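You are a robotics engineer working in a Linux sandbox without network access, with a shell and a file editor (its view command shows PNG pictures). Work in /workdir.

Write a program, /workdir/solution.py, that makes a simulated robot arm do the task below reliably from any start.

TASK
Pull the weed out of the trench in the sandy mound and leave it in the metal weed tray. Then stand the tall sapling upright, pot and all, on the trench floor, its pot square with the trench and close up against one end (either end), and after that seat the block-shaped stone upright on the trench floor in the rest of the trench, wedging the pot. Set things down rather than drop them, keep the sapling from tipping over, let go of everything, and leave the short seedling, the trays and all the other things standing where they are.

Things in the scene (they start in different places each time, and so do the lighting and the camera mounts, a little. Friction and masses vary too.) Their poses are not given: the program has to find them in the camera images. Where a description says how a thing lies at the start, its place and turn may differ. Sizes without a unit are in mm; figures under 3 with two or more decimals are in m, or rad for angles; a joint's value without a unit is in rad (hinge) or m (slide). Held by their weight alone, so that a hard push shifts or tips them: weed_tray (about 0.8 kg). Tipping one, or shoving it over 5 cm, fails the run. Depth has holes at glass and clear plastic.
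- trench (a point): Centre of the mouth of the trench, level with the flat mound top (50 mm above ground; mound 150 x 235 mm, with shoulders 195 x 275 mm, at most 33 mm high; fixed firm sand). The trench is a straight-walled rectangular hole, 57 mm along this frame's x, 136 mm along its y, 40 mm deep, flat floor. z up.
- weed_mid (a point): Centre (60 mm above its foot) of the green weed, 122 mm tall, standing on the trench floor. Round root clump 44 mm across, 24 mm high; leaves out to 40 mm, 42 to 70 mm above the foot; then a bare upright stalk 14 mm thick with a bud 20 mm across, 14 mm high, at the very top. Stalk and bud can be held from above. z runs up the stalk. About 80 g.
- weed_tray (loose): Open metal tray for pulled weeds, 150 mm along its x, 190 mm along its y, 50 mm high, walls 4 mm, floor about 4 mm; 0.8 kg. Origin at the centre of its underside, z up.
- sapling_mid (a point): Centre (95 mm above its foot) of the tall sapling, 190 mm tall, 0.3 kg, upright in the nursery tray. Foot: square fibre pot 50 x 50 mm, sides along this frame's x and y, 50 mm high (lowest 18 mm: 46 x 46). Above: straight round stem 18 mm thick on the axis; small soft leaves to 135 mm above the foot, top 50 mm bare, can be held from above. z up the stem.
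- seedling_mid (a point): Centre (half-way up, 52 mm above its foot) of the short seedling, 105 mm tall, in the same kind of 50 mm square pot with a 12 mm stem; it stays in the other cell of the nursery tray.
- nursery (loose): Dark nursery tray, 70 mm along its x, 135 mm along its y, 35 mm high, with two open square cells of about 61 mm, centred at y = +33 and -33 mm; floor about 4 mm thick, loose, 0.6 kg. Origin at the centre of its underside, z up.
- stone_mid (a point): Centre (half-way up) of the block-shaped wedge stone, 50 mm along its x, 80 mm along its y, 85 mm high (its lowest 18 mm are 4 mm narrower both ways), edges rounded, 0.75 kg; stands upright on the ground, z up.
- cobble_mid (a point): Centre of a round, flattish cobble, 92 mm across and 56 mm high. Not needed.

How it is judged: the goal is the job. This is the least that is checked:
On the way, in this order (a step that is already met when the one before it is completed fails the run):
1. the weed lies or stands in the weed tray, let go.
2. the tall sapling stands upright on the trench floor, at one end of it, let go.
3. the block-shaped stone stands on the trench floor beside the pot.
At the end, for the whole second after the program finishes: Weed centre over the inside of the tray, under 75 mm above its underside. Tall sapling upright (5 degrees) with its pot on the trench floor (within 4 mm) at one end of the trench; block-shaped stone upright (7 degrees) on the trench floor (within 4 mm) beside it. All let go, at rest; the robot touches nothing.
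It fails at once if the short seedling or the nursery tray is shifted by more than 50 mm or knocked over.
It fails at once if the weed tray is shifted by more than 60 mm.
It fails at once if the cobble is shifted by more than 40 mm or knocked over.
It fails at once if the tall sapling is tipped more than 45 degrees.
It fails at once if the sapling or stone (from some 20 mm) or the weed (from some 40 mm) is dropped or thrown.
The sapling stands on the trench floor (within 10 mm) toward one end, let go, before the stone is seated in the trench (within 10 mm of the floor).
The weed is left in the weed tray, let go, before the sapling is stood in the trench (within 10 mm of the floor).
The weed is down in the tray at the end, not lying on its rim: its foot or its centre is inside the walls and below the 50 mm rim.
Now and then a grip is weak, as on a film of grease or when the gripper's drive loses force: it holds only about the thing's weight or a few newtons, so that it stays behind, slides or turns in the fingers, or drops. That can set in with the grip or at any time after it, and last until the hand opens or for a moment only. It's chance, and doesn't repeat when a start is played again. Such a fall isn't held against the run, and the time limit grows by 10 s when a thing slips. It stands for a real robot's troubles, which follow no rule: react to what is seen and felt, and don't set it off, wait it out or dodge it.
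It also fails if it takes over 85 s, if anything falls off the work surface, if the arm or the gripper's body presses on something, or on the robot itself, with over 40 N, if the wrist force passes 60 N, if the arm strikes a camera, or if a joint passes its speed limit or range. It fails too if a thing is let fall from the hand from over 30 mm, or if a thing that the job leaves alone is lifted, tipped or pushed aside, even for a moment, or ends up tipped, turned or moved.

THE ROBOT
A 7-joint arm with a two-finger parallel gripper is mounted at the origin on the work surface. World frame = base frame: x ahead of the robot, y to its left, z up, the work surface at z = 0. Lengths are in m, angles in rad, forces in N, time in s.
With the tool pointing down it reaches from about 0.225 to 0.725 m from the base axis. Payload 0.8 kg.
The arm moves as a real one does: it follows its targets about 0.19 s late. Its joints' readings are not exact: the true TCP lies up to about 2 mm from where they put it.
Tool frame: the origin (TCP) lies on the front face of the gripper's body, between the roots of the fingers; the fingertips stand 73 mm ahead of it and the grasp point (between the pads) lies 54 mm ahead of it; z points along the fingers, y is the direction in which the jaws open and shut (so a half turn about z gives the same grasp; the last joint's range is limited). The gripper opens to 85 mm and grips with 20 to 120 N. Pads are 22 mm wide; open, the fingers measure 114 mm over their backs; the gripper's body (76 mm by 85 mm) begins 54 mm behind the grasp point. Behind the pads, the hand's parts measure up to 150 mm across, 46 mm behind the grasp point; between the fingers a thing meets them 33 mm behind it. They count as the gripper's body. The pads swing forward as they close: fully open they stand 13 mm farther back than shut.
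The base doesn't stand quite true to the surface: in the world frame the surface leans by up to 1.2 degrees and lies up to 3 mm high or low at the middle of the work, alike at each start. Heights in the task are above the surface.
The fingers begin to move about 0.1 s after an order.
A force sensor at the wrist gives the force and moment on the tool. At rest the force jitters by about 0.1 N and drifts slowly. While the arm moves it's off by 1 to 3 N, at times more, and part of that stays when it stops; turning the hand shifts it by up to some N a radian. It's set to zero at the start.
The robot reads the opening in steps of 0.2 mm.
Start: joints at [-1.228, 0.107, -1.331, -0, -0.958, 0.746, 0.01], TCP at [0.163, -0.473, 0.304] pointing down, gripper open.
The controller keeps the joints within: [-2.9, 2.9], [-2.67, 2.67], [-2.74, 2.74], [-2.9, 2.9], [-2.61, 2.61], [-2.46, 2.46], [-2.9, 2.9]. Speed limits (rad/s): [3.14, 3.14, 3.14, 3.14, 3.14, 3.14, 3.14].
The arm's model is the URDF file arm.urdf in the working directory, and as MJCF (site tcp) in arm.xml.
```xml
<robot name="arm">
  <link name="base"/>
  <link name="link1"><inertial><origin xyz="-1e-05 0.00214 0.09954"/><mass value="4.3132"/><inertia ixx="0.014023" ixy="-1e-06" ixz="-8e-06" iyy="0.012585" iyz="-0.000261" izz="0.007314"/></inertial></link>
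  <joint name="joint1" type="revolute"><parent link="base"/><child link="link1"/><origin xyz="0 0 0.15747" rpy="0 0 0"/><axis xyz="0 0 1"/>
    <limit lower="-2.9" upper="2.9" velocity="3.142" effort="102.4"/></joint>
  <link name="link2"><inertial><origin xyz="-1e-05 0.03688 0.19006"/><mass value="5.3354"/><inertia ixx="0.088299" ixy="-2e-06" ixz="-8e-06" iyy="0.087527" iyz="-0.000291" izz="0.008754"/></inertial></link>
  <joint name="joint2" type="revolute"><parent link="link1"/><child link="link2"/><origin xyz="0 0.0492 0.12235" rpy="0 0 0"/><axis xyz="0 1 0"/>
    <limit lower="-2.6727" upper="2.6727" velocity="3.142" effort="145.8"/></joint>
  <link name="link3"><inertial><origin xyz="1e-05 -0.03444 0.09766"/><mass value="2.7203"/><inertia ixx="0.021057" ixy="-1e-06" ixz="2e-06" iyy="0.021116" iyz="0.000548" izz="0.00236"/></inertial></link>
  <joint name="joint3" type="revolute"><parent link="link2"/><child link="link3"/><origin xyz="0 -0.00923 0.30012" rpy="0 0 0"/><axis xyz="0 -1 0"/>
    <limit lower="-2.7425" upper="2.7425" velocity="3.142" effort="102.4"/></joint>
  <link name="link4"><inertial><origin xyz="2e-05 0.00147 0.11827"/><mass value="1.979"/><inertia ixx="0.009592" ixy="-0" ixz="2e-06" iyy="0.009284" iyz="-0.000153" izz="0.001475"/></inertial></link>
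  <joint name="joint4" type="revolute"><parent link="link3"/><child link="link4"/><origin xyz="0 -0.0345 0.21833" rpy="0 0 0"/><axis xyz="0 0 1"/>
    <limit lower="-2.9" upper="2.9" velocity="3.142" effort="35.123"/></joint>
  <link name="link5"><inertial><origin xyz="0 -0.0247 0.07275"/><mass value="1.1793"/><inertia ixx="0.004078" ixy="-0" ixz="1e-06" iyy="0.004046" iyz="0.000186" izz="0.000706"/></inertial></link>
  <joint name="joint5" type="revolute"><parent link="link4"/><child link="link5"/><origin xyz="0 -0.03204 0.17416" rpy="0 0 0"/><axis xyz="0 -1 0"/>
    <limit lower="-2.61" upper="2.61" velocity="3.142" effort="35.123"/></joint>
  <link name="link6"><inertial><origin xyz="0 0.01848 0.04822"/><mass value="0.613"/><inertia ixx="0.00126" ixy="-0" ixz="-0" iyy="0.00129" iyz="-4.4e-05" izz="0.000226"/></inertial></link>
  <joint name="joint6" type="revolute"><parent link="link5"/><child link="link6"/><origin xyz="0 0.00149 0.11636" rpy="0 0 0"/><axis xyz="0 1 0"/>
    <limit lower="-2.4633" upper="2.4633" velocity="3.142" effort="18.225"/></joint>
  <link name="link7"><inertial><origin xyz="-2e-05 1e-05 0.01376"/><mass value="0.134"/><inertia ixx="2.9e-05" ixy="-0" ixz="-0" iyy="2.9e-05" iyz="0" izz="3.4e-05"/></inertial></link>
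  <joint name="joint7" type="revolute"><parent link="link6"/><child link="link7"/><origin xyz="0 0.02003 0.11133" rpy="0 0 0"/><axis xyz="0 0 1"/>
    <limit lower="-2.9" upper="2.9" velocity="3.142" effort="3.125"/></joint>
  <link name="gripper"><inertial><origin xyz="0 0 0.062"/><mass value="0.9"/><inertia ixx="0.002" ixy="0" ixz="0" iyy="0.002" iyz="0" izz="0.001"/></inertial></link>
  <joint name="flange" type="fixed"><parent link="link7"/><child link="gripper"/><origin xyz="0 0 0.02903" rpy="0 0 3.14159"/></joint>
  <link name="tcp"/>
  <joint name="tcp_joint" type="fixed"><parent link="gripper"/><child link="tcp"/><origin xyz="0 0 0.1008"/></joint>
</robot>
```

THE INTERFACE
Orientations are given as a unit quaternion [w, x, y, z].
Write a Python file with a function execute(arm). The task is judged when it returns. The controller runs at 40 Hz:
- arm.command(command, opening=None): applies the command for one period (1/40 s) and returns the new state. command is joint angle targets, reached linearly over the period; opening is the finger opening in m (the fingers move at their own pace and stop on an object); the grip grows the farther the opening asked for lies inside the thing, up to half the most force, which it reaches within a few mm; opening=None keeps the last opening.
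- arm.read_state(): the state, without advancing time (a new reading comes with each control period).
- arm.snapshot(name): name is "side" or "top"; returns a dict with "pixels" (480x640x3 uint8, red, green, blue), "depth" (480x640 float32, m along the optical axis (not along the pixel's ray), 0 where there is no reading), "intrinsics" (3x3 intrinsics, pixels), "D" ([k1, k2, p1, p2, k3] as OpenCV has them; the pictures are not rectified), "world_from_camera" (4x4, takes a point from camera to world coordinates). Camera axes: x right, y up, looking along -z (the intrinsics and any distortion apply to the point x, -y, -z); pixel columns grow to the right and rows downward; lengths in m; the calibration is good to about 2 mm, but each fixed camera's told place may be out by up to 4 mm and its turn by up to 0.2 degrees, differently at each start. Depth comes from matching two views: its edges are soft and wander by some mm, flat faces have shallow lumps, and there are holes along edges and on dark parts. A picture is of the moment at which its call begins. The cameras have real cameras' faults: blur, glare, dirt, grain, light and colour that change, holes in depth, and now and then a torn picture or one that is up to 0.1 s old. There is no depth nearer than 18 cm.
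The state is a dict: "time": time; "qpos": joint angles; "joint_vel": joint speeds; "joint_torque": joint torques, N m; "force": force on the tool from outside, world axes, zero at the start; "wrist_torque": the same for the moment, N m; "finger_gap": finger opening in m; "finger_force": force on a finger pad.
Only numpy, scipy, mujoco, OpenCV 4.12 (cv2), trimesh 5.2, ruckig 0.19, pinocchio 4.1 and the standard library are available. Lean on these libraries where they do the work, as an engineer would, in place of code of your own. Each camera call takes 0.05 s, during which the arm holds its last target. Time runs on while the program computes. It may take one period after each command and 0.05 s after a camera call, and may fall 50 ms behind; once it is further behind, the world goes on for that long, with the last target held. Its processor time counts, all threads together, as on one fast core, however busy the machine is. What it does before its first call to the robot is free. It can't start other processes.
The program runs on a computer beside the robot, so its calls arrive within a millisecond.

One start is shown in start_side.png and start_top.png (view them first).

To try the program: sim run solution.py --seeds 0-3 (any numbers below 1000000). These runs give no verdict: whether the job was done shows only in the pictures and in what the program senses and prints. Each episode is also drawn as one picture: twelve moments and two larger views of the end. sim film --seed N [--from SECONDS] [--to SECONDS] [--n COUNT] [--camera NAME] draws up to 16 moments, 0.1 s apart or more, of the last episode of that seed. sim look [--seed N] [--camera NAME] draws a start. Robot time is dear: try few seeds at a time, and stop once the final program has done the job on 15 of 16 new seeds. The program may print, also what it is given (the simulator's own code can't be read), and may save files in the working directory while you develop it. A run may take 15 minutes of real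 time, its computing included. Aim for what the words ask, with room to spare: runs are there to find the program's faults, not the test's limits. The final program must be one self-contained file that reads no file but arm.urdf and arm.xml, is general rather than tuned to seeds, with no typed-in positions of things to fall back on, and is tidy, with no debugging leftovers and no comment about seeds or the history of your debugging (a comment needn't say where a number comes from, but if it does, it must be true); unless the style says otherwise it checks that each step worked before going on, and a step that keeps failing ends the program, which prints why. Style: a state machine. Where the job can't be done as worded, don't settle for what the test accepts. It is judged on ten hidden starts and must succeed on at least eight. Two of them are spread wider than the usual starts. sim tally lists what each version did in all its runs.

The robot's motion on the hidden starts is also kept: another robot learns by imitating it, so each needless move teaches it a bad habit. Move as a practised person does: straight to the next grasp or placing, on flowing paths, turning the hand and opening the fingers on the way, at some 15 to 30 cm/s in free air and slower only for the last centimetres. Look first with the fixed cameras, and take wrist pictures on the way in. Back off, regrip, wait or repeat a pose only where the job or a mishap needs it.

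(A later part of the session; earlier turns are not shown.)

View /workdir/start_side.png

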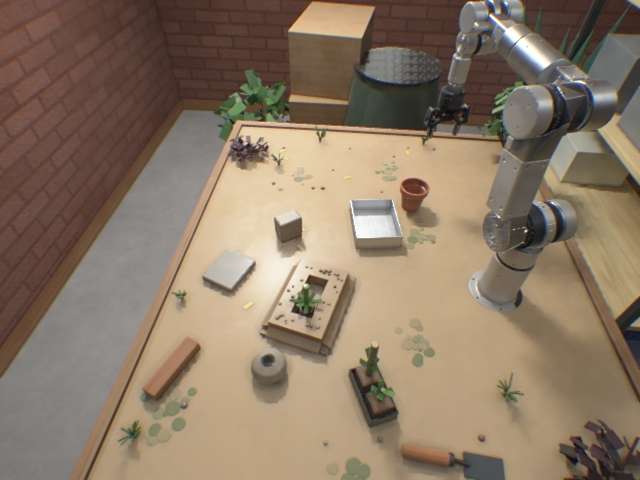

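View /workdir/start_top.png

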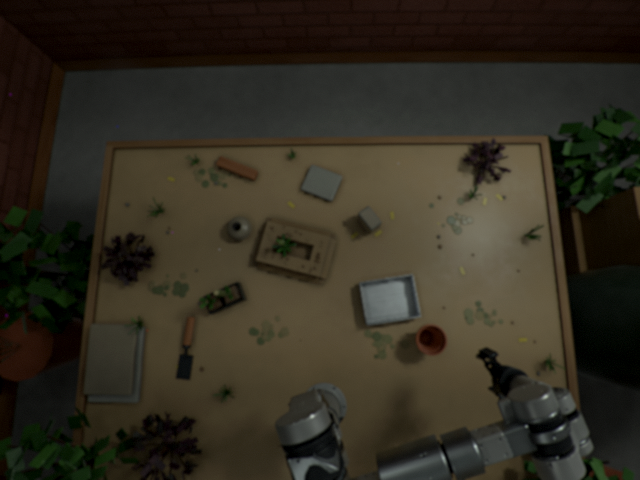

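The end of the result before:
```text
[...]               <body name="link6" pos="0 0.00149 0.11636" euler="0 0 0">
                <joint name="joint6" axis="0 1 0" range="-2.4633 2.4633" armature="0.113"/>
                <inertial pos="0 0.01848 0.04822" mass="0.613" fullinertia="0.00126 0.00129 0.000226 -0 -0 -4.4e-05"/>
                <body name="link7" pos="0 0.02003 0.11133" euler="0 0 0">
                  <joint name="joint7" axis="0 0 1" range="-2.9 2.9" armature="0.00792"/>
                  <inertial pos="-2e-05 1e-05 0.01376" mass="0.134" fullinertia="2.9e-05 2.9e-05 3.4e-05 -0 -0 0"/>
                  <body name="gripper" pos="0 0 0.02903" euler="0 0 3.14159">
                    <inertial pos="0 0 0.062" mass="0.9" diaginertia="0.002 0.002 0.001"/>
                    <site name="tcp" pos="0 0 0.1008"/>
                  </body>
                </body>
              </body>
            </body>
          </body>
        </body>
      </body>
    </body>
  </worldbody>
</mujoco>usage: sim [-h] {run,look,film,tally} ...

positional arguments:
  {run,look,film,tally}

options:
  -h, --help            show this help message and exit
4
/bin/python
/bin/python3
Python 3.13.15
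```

```bash
cd /workdir; sim run --help; sim look --help; sim film --help; ls pics; mkdir -p dev data
cat > dev/cap.py <<'E'
import numpy as np, pickle, os, time
def execute(arm):
    s=arm.read_state()
    out={'state':s,'side':[],'top':[]}
    for i in range(4):
        for n in ('side','top'):
            out[n].append(arm.snapshot(n))
    k=len(os.listdir('/workdir/data'))
    print(k,s,arm.read_state()['time'])
    for n in ('side','top'):
        d=out[n][0]; print({a:b for a,b in d.items() if a not in('pixels','depth')})
    pickle.dump(out,open('/workdir/data/c%02d.pkl'%k,'wb'))
E
time sim run dev/cap.py --seeds 0-0
```

```text
usage: sim run [-h] [--seeds SEEDS] [--film] program

positional arguments:
  program

options:
  -h, --help     show this help message and exit
  --seeds SEEDS
  --film
usage: sim look [-h] [--seed SEED] [--camera CAMERA]

options:
  -h, --help       show this help message and exit
  --seed SEED
  --camera CAMERA
usage: sim film [-h] [--seed SEED] [--from START] [--to STOP] [--n N]
                [--camera CAMERA]

options:
  -h, --help       show this help message and exit
  --seed SEED
  --from START
  --to STOP
  --n N
  --camera CAMERA
seed 0: ran (1.7 s)
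  peaks (forces smoothed over 0.04 s; joint_speed as a share of its limit): {'wrist_N': 0.07, 'joint_speed': 0.0}
  printed:
    0 {'time': 0.0, 'qpos': array([-1.22811079e+00,  1.06693599e-01, -1.34254073e+00,  1.23191639e-03,
           -9.61044964e-01,  7.46152912e-01,  1.01035265e-02]), 'joint_vel': array([-1.36604895e-03, -1.44555592e-03, -2.10497202e-03,  1.66208177e-03,
            3.04044338e-04,  2.57483041e-03,  4.02053184e-05]), 'joint_torque': array([ 5.83880212e-01, -2.79456299e+01,  2.15343675e+01, -7.34888936e-01,
            1.74680963e+00,  8.97076769e-02,  7.20245022e-03]), 'force': array([0., 0., 0.]), 'wrist_torque': array([-0.00158176, -0.00102314, -0.00237922]), 'finger_force': 0.0, 'finger_gap': 0.08541} 0.4
    {'intrinsics': array([[392.13,   0.  , 325.23],
           [  0.  , 391.63, 247.35],
           [  0.  ,   0.  ,   1.  ]]), 'D': array([-0.04974,  0.06047,  0.00043,  0.00074, -0.02034]), 'world_from_camera': array([[-0.9976901 ,  0.05592764, -0.03855594,  0.48363219],
           [-0.06714026, -0.72557885,  0.68485584,  0.75438195],
           [ 0.010327  ,  0.68586255,  0.72765783,  0.93045854],
           [ 0.        ,  0.        ,  0.        ,  1.        ]])}
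    {'intrinsics': array([[334.        ,   0.        , 330.64285714],
           [  0.        , 334.        , 248.07142857],
           [  0.        ,   0.        ,   1.        ]]), 'D': array([-0.0295,  0.    ,  0.    ,  0.    ,  0.    ]), 'world_from_camera': array([[ 1.23529273e-02,  9.86460433e-01, -1.63533540e-01,
             3.35082630e-01],
           [-9.99921621e-01,  1.25200914e-02, -8.46455920e-06,
            -3.83258038e-02],
           [ 2.03910492e-03,  1.63520827e-01,  9.86537775e-01,
             1.22605134e+00],
           [ 0.00000000e+00,  0.00000000e+00,  0.00000000e+00,
             1.00000000e+00]])}
1 run

real	0m8.113s
user	0m0.030s
sys	0m0.000s
```

```bash
cd /workdir; sim run dev/cap.py --seeds 1-11 | grep -E "^seed|^    [0-9]+ " | cut -c1-100; ls data pics
cat > dev/m.py <<'E'
import pickle,numpy as np,cv2,glob
fs=sorted(glob.glob('data/c*.pkl'))
for n in('side','top'):
    ims=[pickle.load(open(f,'rb'))[n][0]['pixels'][:,:,::-1] for f in fs]
    cv2.imwrite(f'dev/m_{n}.png',np.vstack([np.hstack(ims[i:i+3]) for i in range(0,12,3)]))
for f in fs:
    d=pickle.load(open(f,'rb'));print(f,d['side'][0]['world_from_camera'][:3,3],d['top'][0]['world_from_camera'][:3,3],d['state']['qpos'].round(2))
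E
python dev/m.py; python -c "import matplotlib; print(matplotlib.__version__)"
```

```text
seed 1: ran (1.7 s)
    1 {'time': 0.0, 'qpos': array([-1.22810897e+00,  1.06695267e-01, -1.34254326e+00,  1.23010483e-0
seed 2: ran (1.7 s)
    2 {'time': 0.0, 'qpos': array([-1.22810652e+00,  1.06695329e-01, -1.34254209e+00,  1.23174667e-0
seed 3: ran (1.7 s)
    4 {'time': 0.0, 'qpos': array([-1.22810829e+00,  1.06695002e-01, -1.34254391e+00,  1.23153985e-0
seed 4: ran (1.7 s)
    3 {'time': 0.0, 'qpos': array([-1.22810854e+00,  1.06695344e-01, -1.34254261e+00,  1.23299915e-0
seed 5: ran (1.7 s)
    7 {'time': 0.0, 'qpos': array([-1.22810815e+00,  1.06693414e-01, -1.34254308e+00,  1.22876447e-0
seed 6: ran (1.7 s)
    6 {'time': 0.0, 'qpos': array([-1.22811095e+00,  1.06693115e-01, -1.34254315e+00,  1.23075908e-0
seed 7: ran (1.7 s)
    5 {'time': 0.0, 'qpos': array([-1.22811029e+00,  1.06695406e-01, -1.34254353e+00,  1.22806557e-0
seed 8: ran (1.7 s)
    8 {'time': 0.0, 'qpos': array([-1.22810886e+00,  1.06694154e-01, -1.34254639e+00,  1.23277135e-0
seed 9: ran (1.7 s)
    11 {'time': 0.0, 'qpos': array([-1.22810667e+00,  1.06692700e-01, -1.34254025e+00,  1.23499481e-
seed 10: ran (1.7 s)
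    9 {'time': 0.0, 'qpos': array([-1.22810899e+00,  1.06697161e-01, -1.34254311e+00,  1.23285646e-0
seed 11: ran (1.7 s)
    10 {'time': 0.0, 'qpos': array([-1.22810677e+00,  1.06694650e-01, -1.34254567e+00,  1.22693688e-
data:
c00.pkl
c01.pkl
c02.pkl
c03.pkl
c04.pkl
c05.pkl
c06.pkl
c07.pkl
c08.pkl
c09.pkl
c10.pkl
c11.pkl

pics:
data/c00.pkl [0.48363219 0.75438195 0.93045854] [ 0.33508263 -0.0383258   1.22605134] [-1.23  0.11 -1.34  0.   -0.96  0.75  0.01]
data/c01.pkl [0.49999164 0.75201832 0.92581628] [ 0.3366858  -0.01842799  1.20947527] [-1.23  0.11 -1.34  0.   -0.96  0.75  0.01]
data/c02.pkl [0.48454683 0.76170731 0.9337867 ] [ 0.33273837 -0.04613152  1.20858046] [-1.23  0.11 -1.34  0.   -0.96  0.75  0.01]
data/c03.pkl [0.47659627 0.76418646 0.92417321] [ 0.35330657 -0.04727868  1.23394648] [-1.23  0.11 -1.34  0.   -0.96  0.75  0.01]
data/c04.pkl [0.50097898 0.76296064 0.92205747] [ 0.36233655 -0.04972477  1.24150938] [-1.23  0.11 -1.34  0.   -0.96  0.75  0.01]
data/c05.pkl [0.47665942 0.74733073 0.92318518] [ 0.32216319 -0.03815556  1.21766196] [-1.23  0.11 -1.34  0.   -0.96  0.75  0.01]
data/c06.pkl [0.48577293 0.77620608 0.91537445] [ 0.33214099 -0.03432646  1.20660446] [-1.23  0.11 -1.34  0.   -0.96  0.75  0.01]
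data/c07.pkl [0.49127758 0.75179338 0.94311659] [ 0.33992785 -0.0386781   1.24121786] [-1.23  0.11 -1.34  0.   -0.96  0.75  0.01]
data/c08.pkl [0.50891366 0.77320638 0.92352777] [ 0.33611698 -0.02326557  1.24217065] [-1.23  0.11 -1.34  0.   -0.96  0.75  0.01]
data/c09.pkl [0.49438402 0.77591514 0.92188953] [ 0.33212817 -0.04425627  1.22998761] [-1.23  0.11 -1.34  0.   -0.96  0.75  0.01]
data/c10.pkl [0.49970474 0.7406699  0.93247223] [ 0.34855317 -0.03709471  1.24274402] [-1.23  0.11 -1.34  0.   -0.96  0.75  0.01]
data/c11.pkl [0.47622547 0.77467671 0.92947869] [ 0.3493402  -0.0446663   1.22526272] [-1.23  0.11 -1.34  0.   -0.96  0.75  0.01]
Traceback (most recent call last):
  File "<string>", line 1, in <module>
    import matplotlib; print(matplotlib.__version__)
    ^^^^^^^^^^^^^^^^^
ModuleNotFoundError: No module named 'matplotlib'
```

View /workdir/dev/m_side.png

View /workdir/dev/m_top.png

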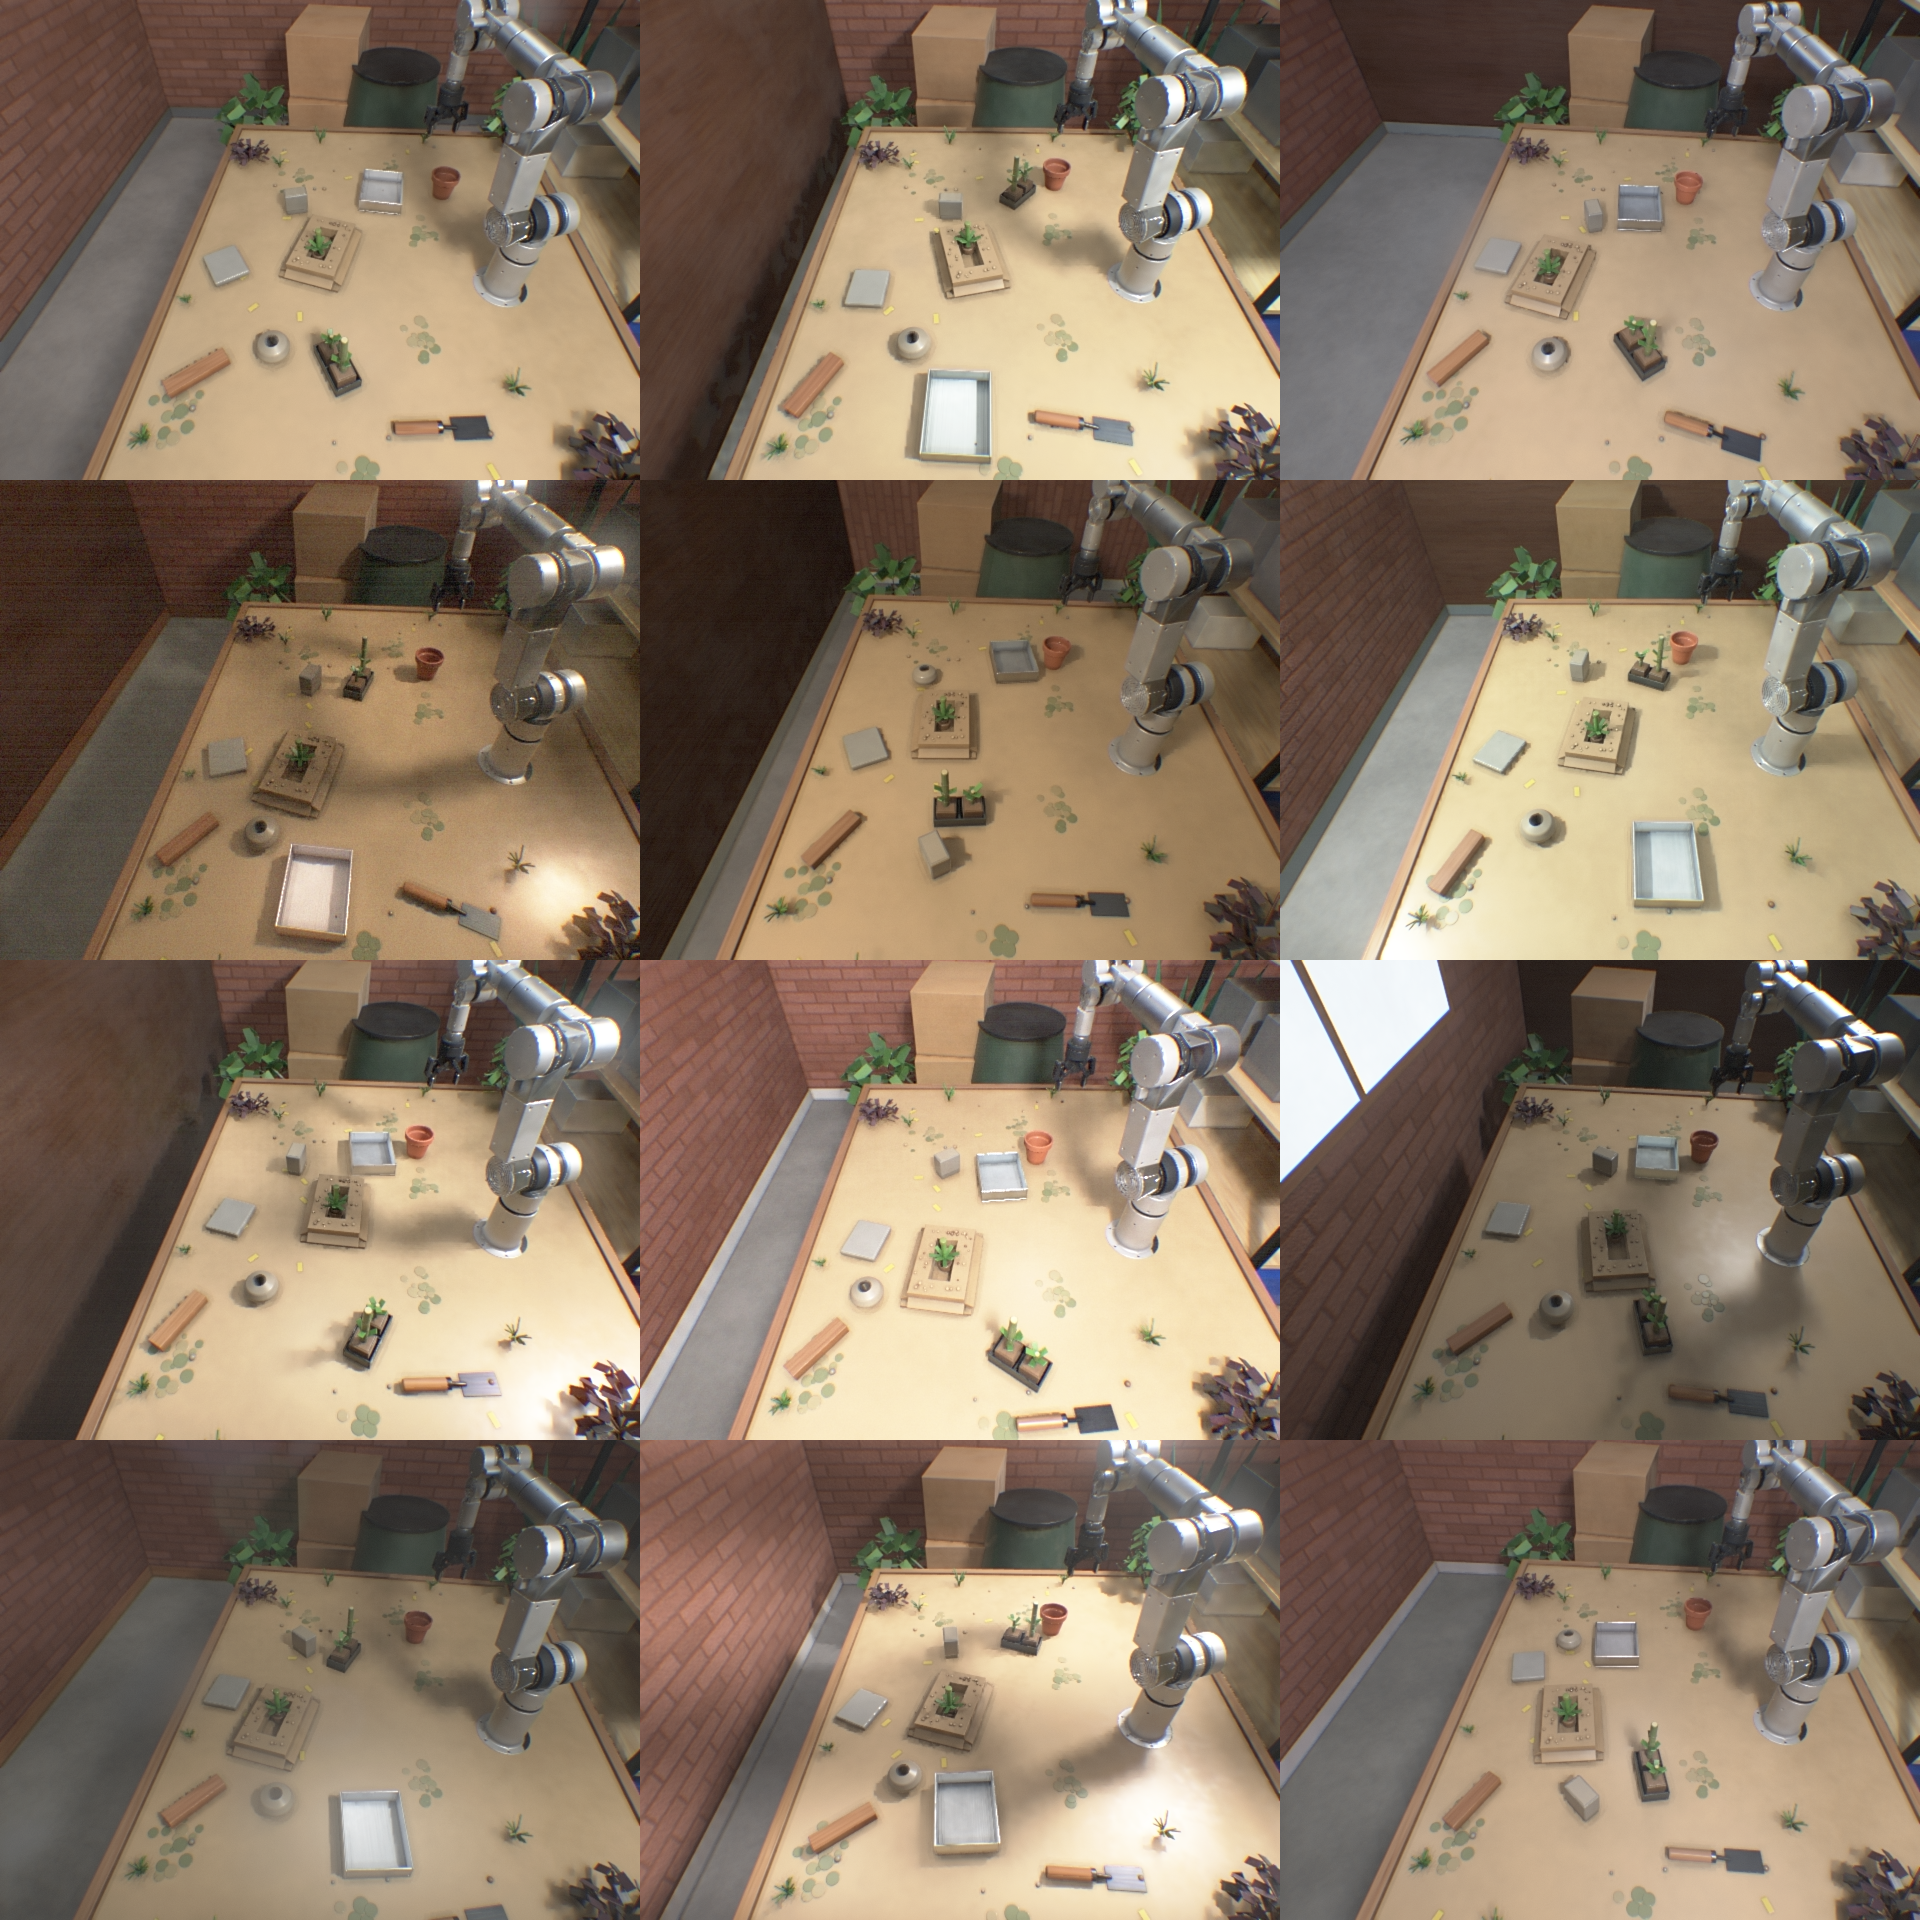

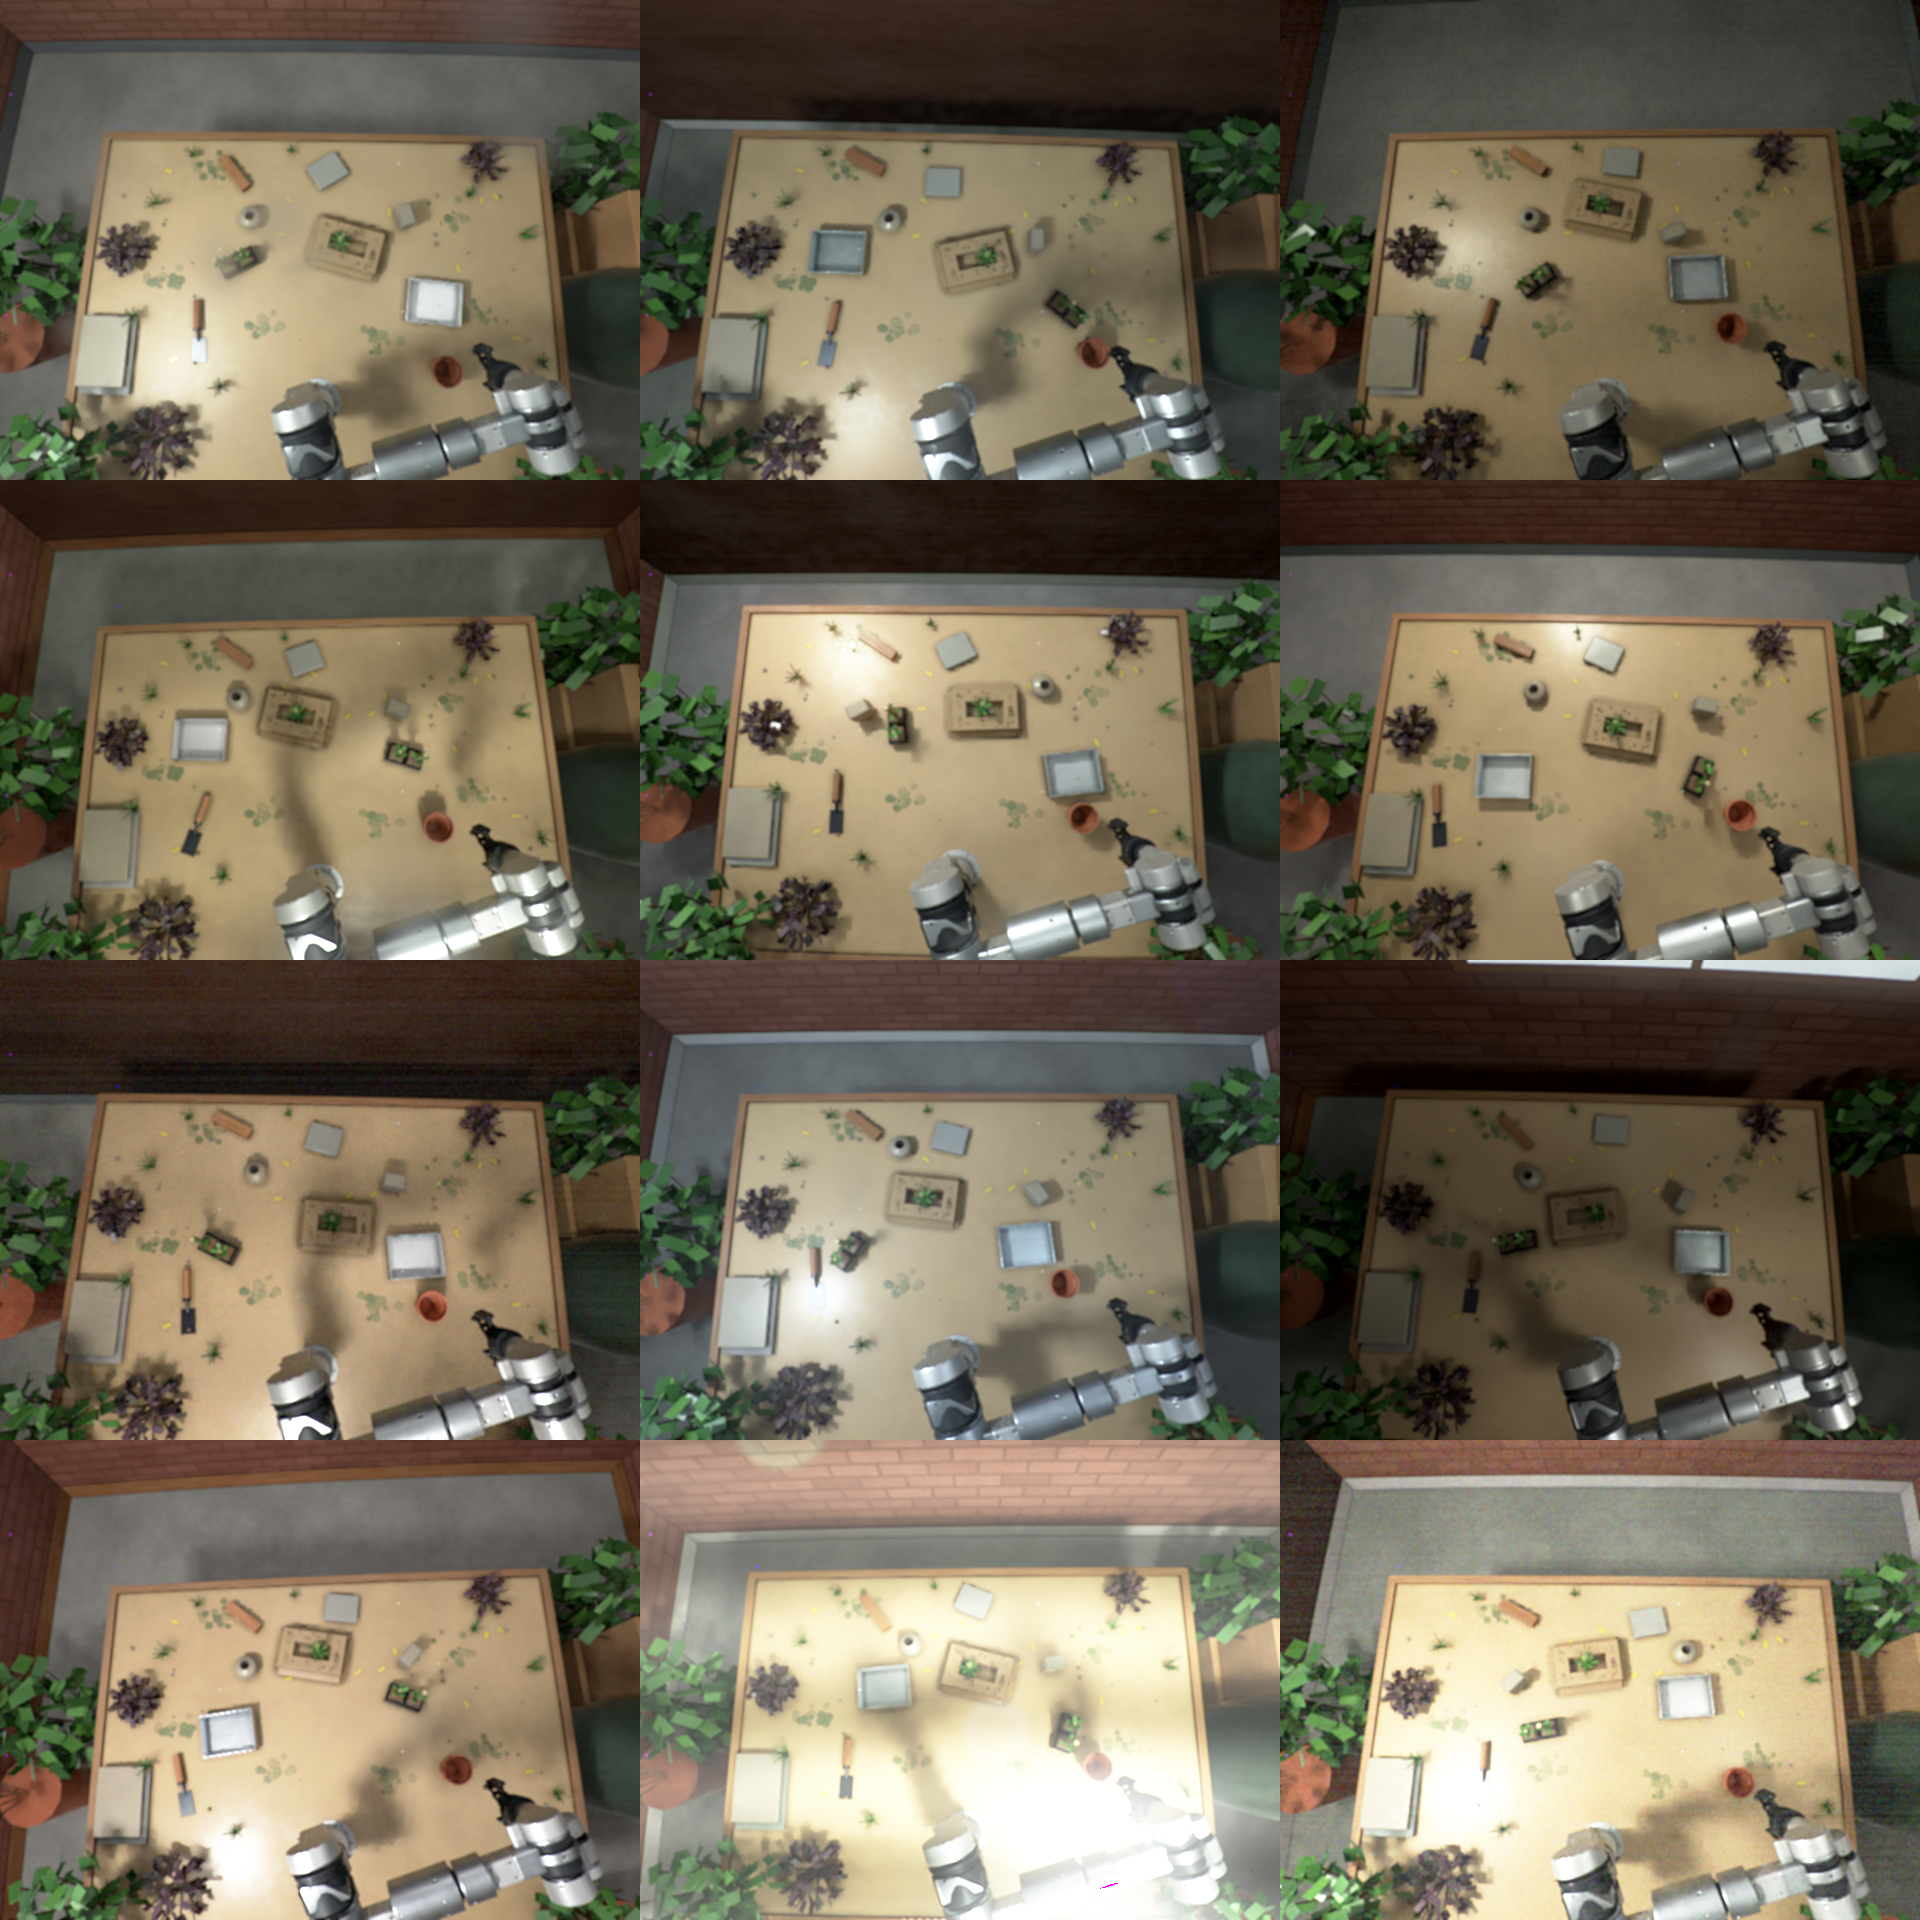

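```bash
cd /workdir; cat > dev/u.py <<'E'
import pickle,numpy as np,cv2,glob
def load(i): return pickle.load(open('/workdir/data/c%02d.pkl'%i,'rb'))
def cloud(s,depth=None):
    d=s['depth'] if depth is None else depth
    v,u=np.mgrid[:480,:640]
    n=cv2.undistortPoints(np.stack([u,v],-1).reshape(-1,1,2).astype(np.float32),s['intrinsics'],s['D']).reshape(480,640,2)
    P=np.stack([n[...,0]*d,-n[...,1]*d,-d],-1)
    T=s['world_from_camera']
    return P@T[:3,:3].T+T[:3,3],d>0
def col(z,lo,hi,ok=None):
    im=cv2.applyColorMap(np.clip((np.nan_to_num(z)-lo)/(hi-lo)*255,0,255).astype(np.uint8),cv2.COLORMAP_TURBO)
    if ok is not None: im[~ok]=0
    return im
E
cat > dev/d.py <<'E'
from u import *
import sys
d=load(int(sys.argv[1]))
rows=[]
for n,(x0,y0,w,h,k) in (('side',(220,140,240,280,3)),('top',(200,160,280,180,3))):
    P,ok=cloud(d[n][0])
    ims=[d[n][0]['pixels'][:,:,::-1],col(P[...,2],-.02,.2,ok)]
    r=np.hstack([cv2.resize(i[y0:y0+h,x0:x0+w],None,fx=k,fy=k,interpolation=cv2.INTER_NEAREST) for i in ims])
    rows.append(np.pad(r,((0,0),(0,1680-r.shape[1]),(0,0))))
    D=np.stack([s['depth'] for s in d[n]]);m=(D>0).all(0)&(abs(P[...,2])<.02)&(abs(P[...,0]-.45)<.3)&(abs(P[...,1])<.45)
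    A=np.c_[P[m][:,:2],np.ones(m.sum())];c=np.linalg.lstsq(A,P[m][:,2],rcond=None)[0]
    print(n,'temporal',np.median(D.std(0,ddof=1)[m]),c,np.median(abs(A@c-P[m][:,2]))*1.48)
cv2.imwrite('dev/o.png',np.vstack(rows))
E
for i in 1 2 3 4 8 10 0; do python dev/d.py $i; done
```

View /workdir/dev/o.png

```text
side temporal 0.0019660653 [-0.0130059  -0.00069001  0.00745517] 0.0027148710713419373
top temporal 0.0022109956 [-0.01168834  0.00263592  0.00479952] 0.0030631704393096586
side temporal 0.0019960422 [-0.00905819 -0.00204959  0.00668783] 0.0025190086708564464
top temporal 0.0021670745 [-0.0128146  -0.0013989   0.01501734] 0.0028140010966103226
side temporal 0.002007012 [-0.00917865  0.00063532  0.00091364] 0.0030999133741097143
top temporal 0.0022932878 [-0.01037678  0.0013059   0.00240676] 0.003258876987628674
side temporal 0.0019891309 [-0.01185673 -0.00469426  0.00975303] 0.002418886290758955
top temporal 0.0022717873 [-0.01451652 -0.00599919  0.01290044] 0.0029660253108319203
side temporal 0.0019938692 [-0.01384508 -0.00414083  0.01245027] 0.002381986746941779
top temporal 0.002318286 [-0.01432532 -0.00330032  0.0075648 ] 0.003157884763485378
side temporal 0.0019539017 [-0.01093366  0.00038269  0.01061814] 0.0027335798860694473
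top temporal 0.0023016362 [-1.34545334e-02 -2.73164646e-05  6.90207255e-03] 0.0032465989831191684
side temporal 0.0019945735 [-0.01635405 -0.00194218  0.00842269] 0.0024814801878359246
top temporal 0.0022581778 [-0.01413917 -0.00330635  0.009306  ] 0.0030177670409485347
```

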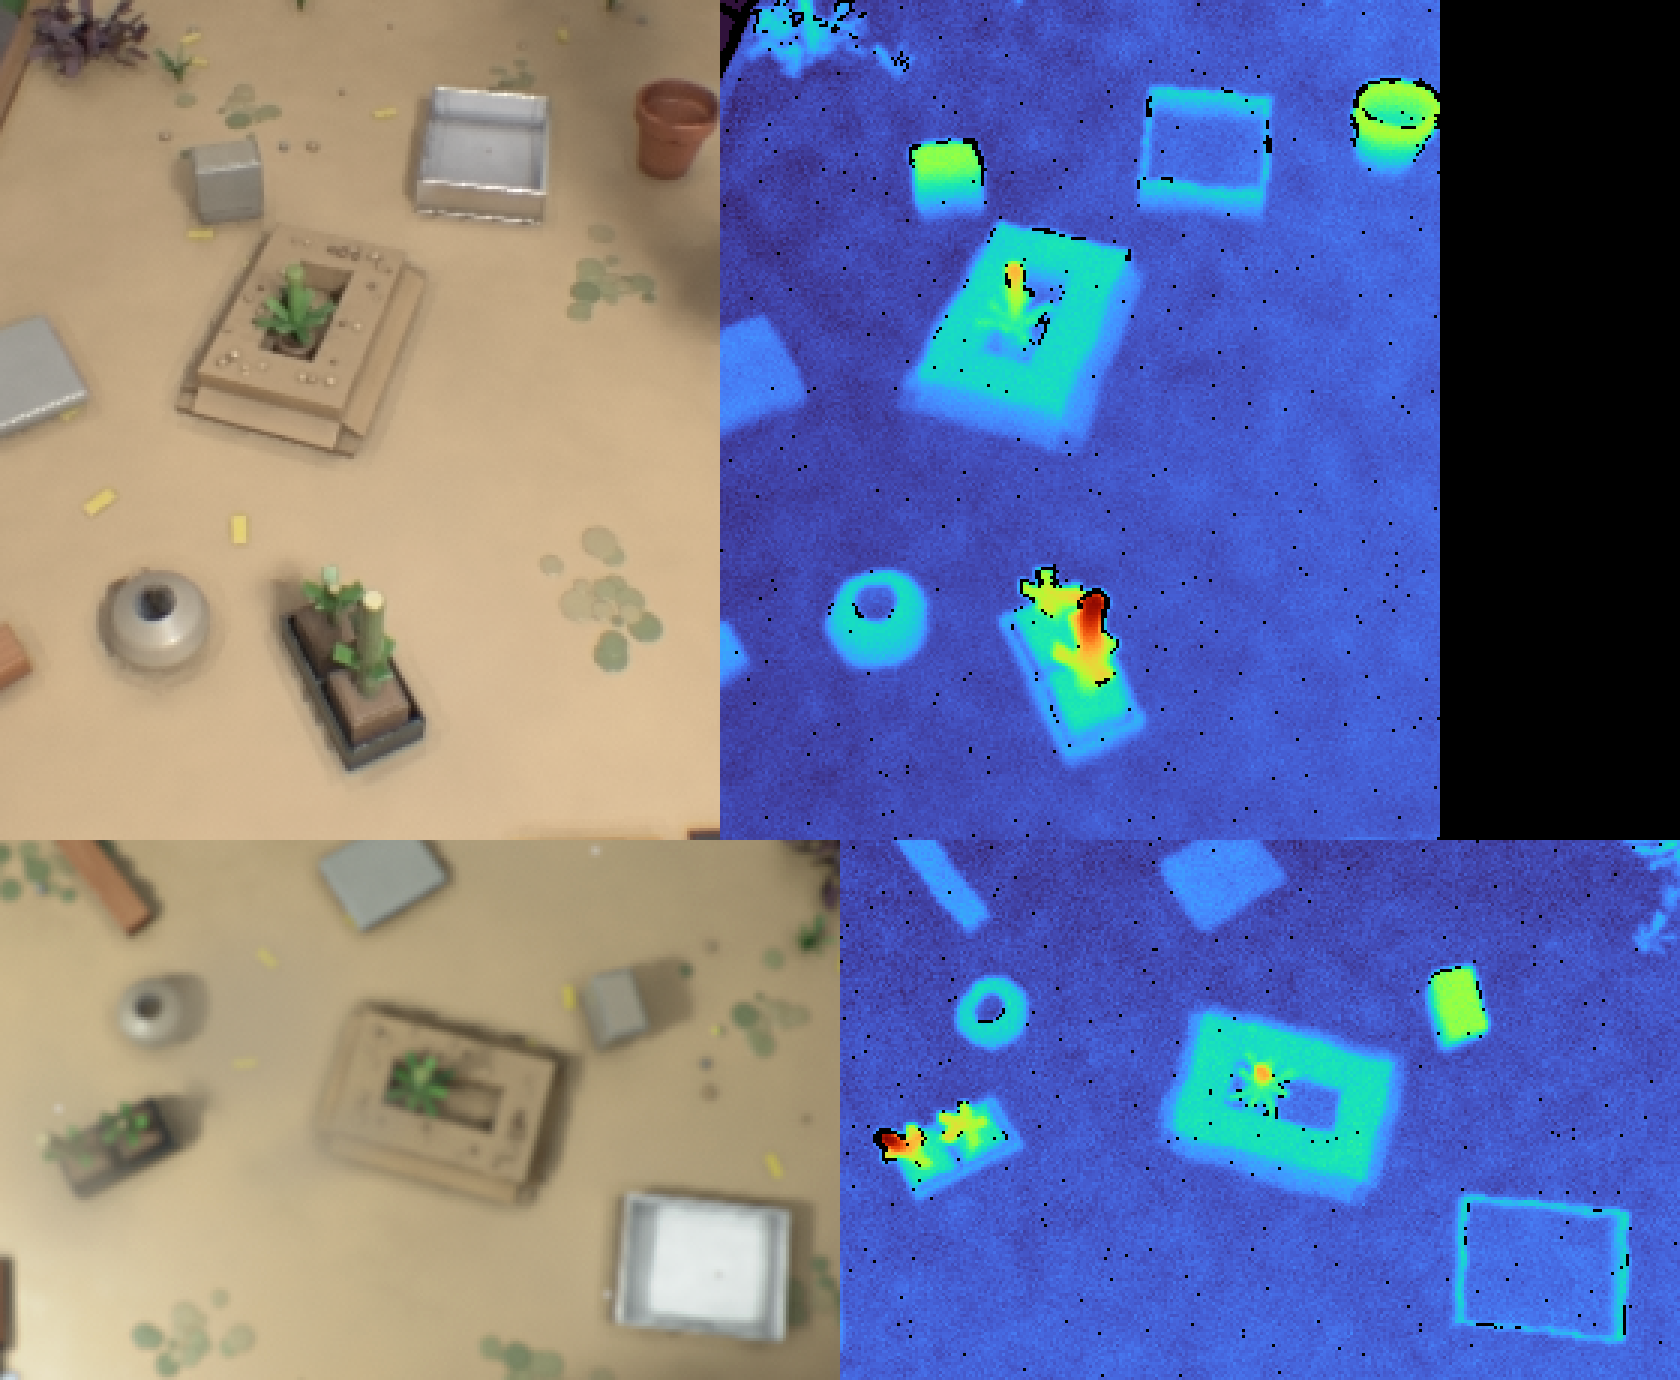

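```bash
cd /workdir; cat > dev/d2.py <<'E'
from u import *
d=load(7)
rows=[]
for n,(x0,y0,w,h,k) in (('side',(255,255,100,110,4)),('side',(340,345,80,90,5)),('top',(235,200,100,80,4)),('top',(170,255,66,66,6))):
    ims=[np.mean([s['pixels'][:,:,::-1] for s in d[n]],0).astype(np.uint8)]
    for s in d[n][:3]:
        P,ok=cloud(s); ims.append(col(P[...,2],-.01,.1,ok))
    r=np.hstack([cv2.resize(i[y0:y0+h,x0:x0+w],None,fx=k,fy=k,interpolation=cv2.INTER_NEAREST) for i in ims])
    rows.append(np.pad(r,((0,0),(0,1600-r.shape[1]),(0,0))))
cv2.imwrite('dev/o.png',np.vstack(rows))
np.set_printoptions(linewidth=250)
P,ok=cloud(d['top'][0]); 
D=np.median([s['depth'] for s in d['top']],0);P,ok=cloud(d['top'][0],D)
print((P[220:245,385:412,2]*1000).round().astype(int))
D=np.median([s['depth'] for s in d['side']],0);P,ok=cloud(d['side'][0],D)
print((P[183:220,290:325,2]*1000*ok[183:220,290:325]).round().astype(int))
E
python dev/d2.py
```

View /workdir/dev/o.png

```text
[[  -9   -4   -7   -6   -6   -6   -3   -4   11  633 1241  641 1241   11   -1   -6   -2   -3   -8   -5   -1   -5   -5   -8   -9   -8   -7]
 [  -7   -9   -5   -7   -4   -2    7  629   38   52   67   67   61 1241   11   -3   -4   -5   -4   -4   -8   -6   -6   -4   -7   -6   -6]
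 [  -7   -5   -7   -5   -2   10  634   51   64   71   77   82   76   62 1241    2   -4   -6   -6   -5   -6   -5   -6   -5   -7   -7   -9]
 [  -6   -7   -5   -1   11 1241   57   71   76   79   81   81   80   75   57   15   -2   -4   -7   -7   -5   -4   -6   -7   -5   -5   -8]
 [  -8   -4    2   18   46   67   75   81   82   81   81   82   83   79   65 1241    7   -2   -5   -4   -6   -7   -5   -6   -7   -8   -6]
 [  -6   -3   11   46   63   73   80   81   81   83   79   83   81   80   78   58 1241    2   -5   -5   -6   -5   -6   -7   -7   -7   -8]
 [  -4    8  640   68   77   79   79   82   82   82   79   80   81   80   78   72   55 1241    0   -8   -5   -4   -6   -6   -6   -6   -8]
 [   1  638  650   73   79   79   79   82   80   79   83   82   80   78   79   80   67  641    5   -3   -8   -5   -7   -5   -5   -8   -8]
 [ 634   47   72   76   80   80   80   81   80   80   80   83   80   79   78   79   73   56 1241    7   -1   -5   -7   -5   -5   -4   -6]
 [ 637   54   68   77   77   78   82   79   81   82   81   81   81   80   80   79   79   75   61 1241    4   -4   -7   -6   -7   -4   -8]
 [  31   52   63   72   75   73   79   79   78   80   80   79   82   80   83   83   79   78   74   57 1241    2   -7   -5   -3   -5   -3]
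 [  30   46   55   63   71   76   79   77   80   80   80   81   81   80   82   82   82   79   79   71 1241   14   -1   -5   -5   -5   -5]
 [  23   37   49   57   65   74   77   78   81   80   79   79   81   81   81   80   81   80   79   79   68 1241   12   -3   -6   -7   -5]
 [  11   25   37   50   58   66   74   76   81   79   80   80   81   85   81   82   81   81   82   80   79   68 1241    7   -6   -6   -8]
 [   4   13   29   38   50   60   67   74   77   81   80   82   81   82   82   79   81   81   78   81   79   76   58   19   -2   -5   -7]
 [  -4    4   16   28   44   53   62   69   76   81   79   80   81   83   83   81   81   81   83   82   82   79   68  642    8   -3   -5]
 [  -6   -1    6   17   31   45   52   65   72   76   78   77   82   81   82   81   81   83   83   82   81   80   76   66 1241    2   -5]
 [  -6   -3   -2    8   22   37   46   59   68   74   78   78   80   81   82   81   81   81   82   81   82   80   79   71  645   10   -6]
 [  -4   -2   -6    0   13   27   39   48   58   66   75   78   80   82   80   83   84   83   82   79   82   79   72   61   37    5   -5]
 [  -5   -3   -4   -2    3   16   29   40   50   60   66   77   78   80   80   84   82   81   82   82   79   70   59   40   13   -2   -6]
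 [  -5   -4   -6   -6   -1   10   19   33   43   50   62   70   74   79   79   78   80   80   80   77   64   49   31    7   -3   -5   -6]
 [  -4   -5   -4   -4   -3    1    7   21   31   43   53   65   73   78   79   80   81   78   72   60   37   19    2   -2   -7   -6   -7]
 [  -4   -7   -2   -4   -6   -5   -1   10   21   35   47   57   69   77   77   79   76   66   58   24    8    1   -4   -4   -7   -8   -6]
 [  -7   -6   -8   -6   -6   -5   -6    4   12   25   41   50   60   70   75   70   59 1241   15    1   -1   -4   -4   -4   -6   -8   -4]
 [  -6   -6   -6   -5   -8   -7   -7   -3    3   14   31   43   54   60   60   46   30    5   -2   -1   -5   -3   -7   -6   -4   -6   -6]]
[[-4 -2 -3 ...  0 -1  0]
 [-3 -3 -2 ... -1 -1  0]
 [-2 -4 -3 ... -1  0  1]
 ...
 [-2 -5 -3 ...  1  0  0]
 [-5 -5 -3 ... -1 -1 -1]
 [-4 -4 -4 ...  3  0  0]]
```

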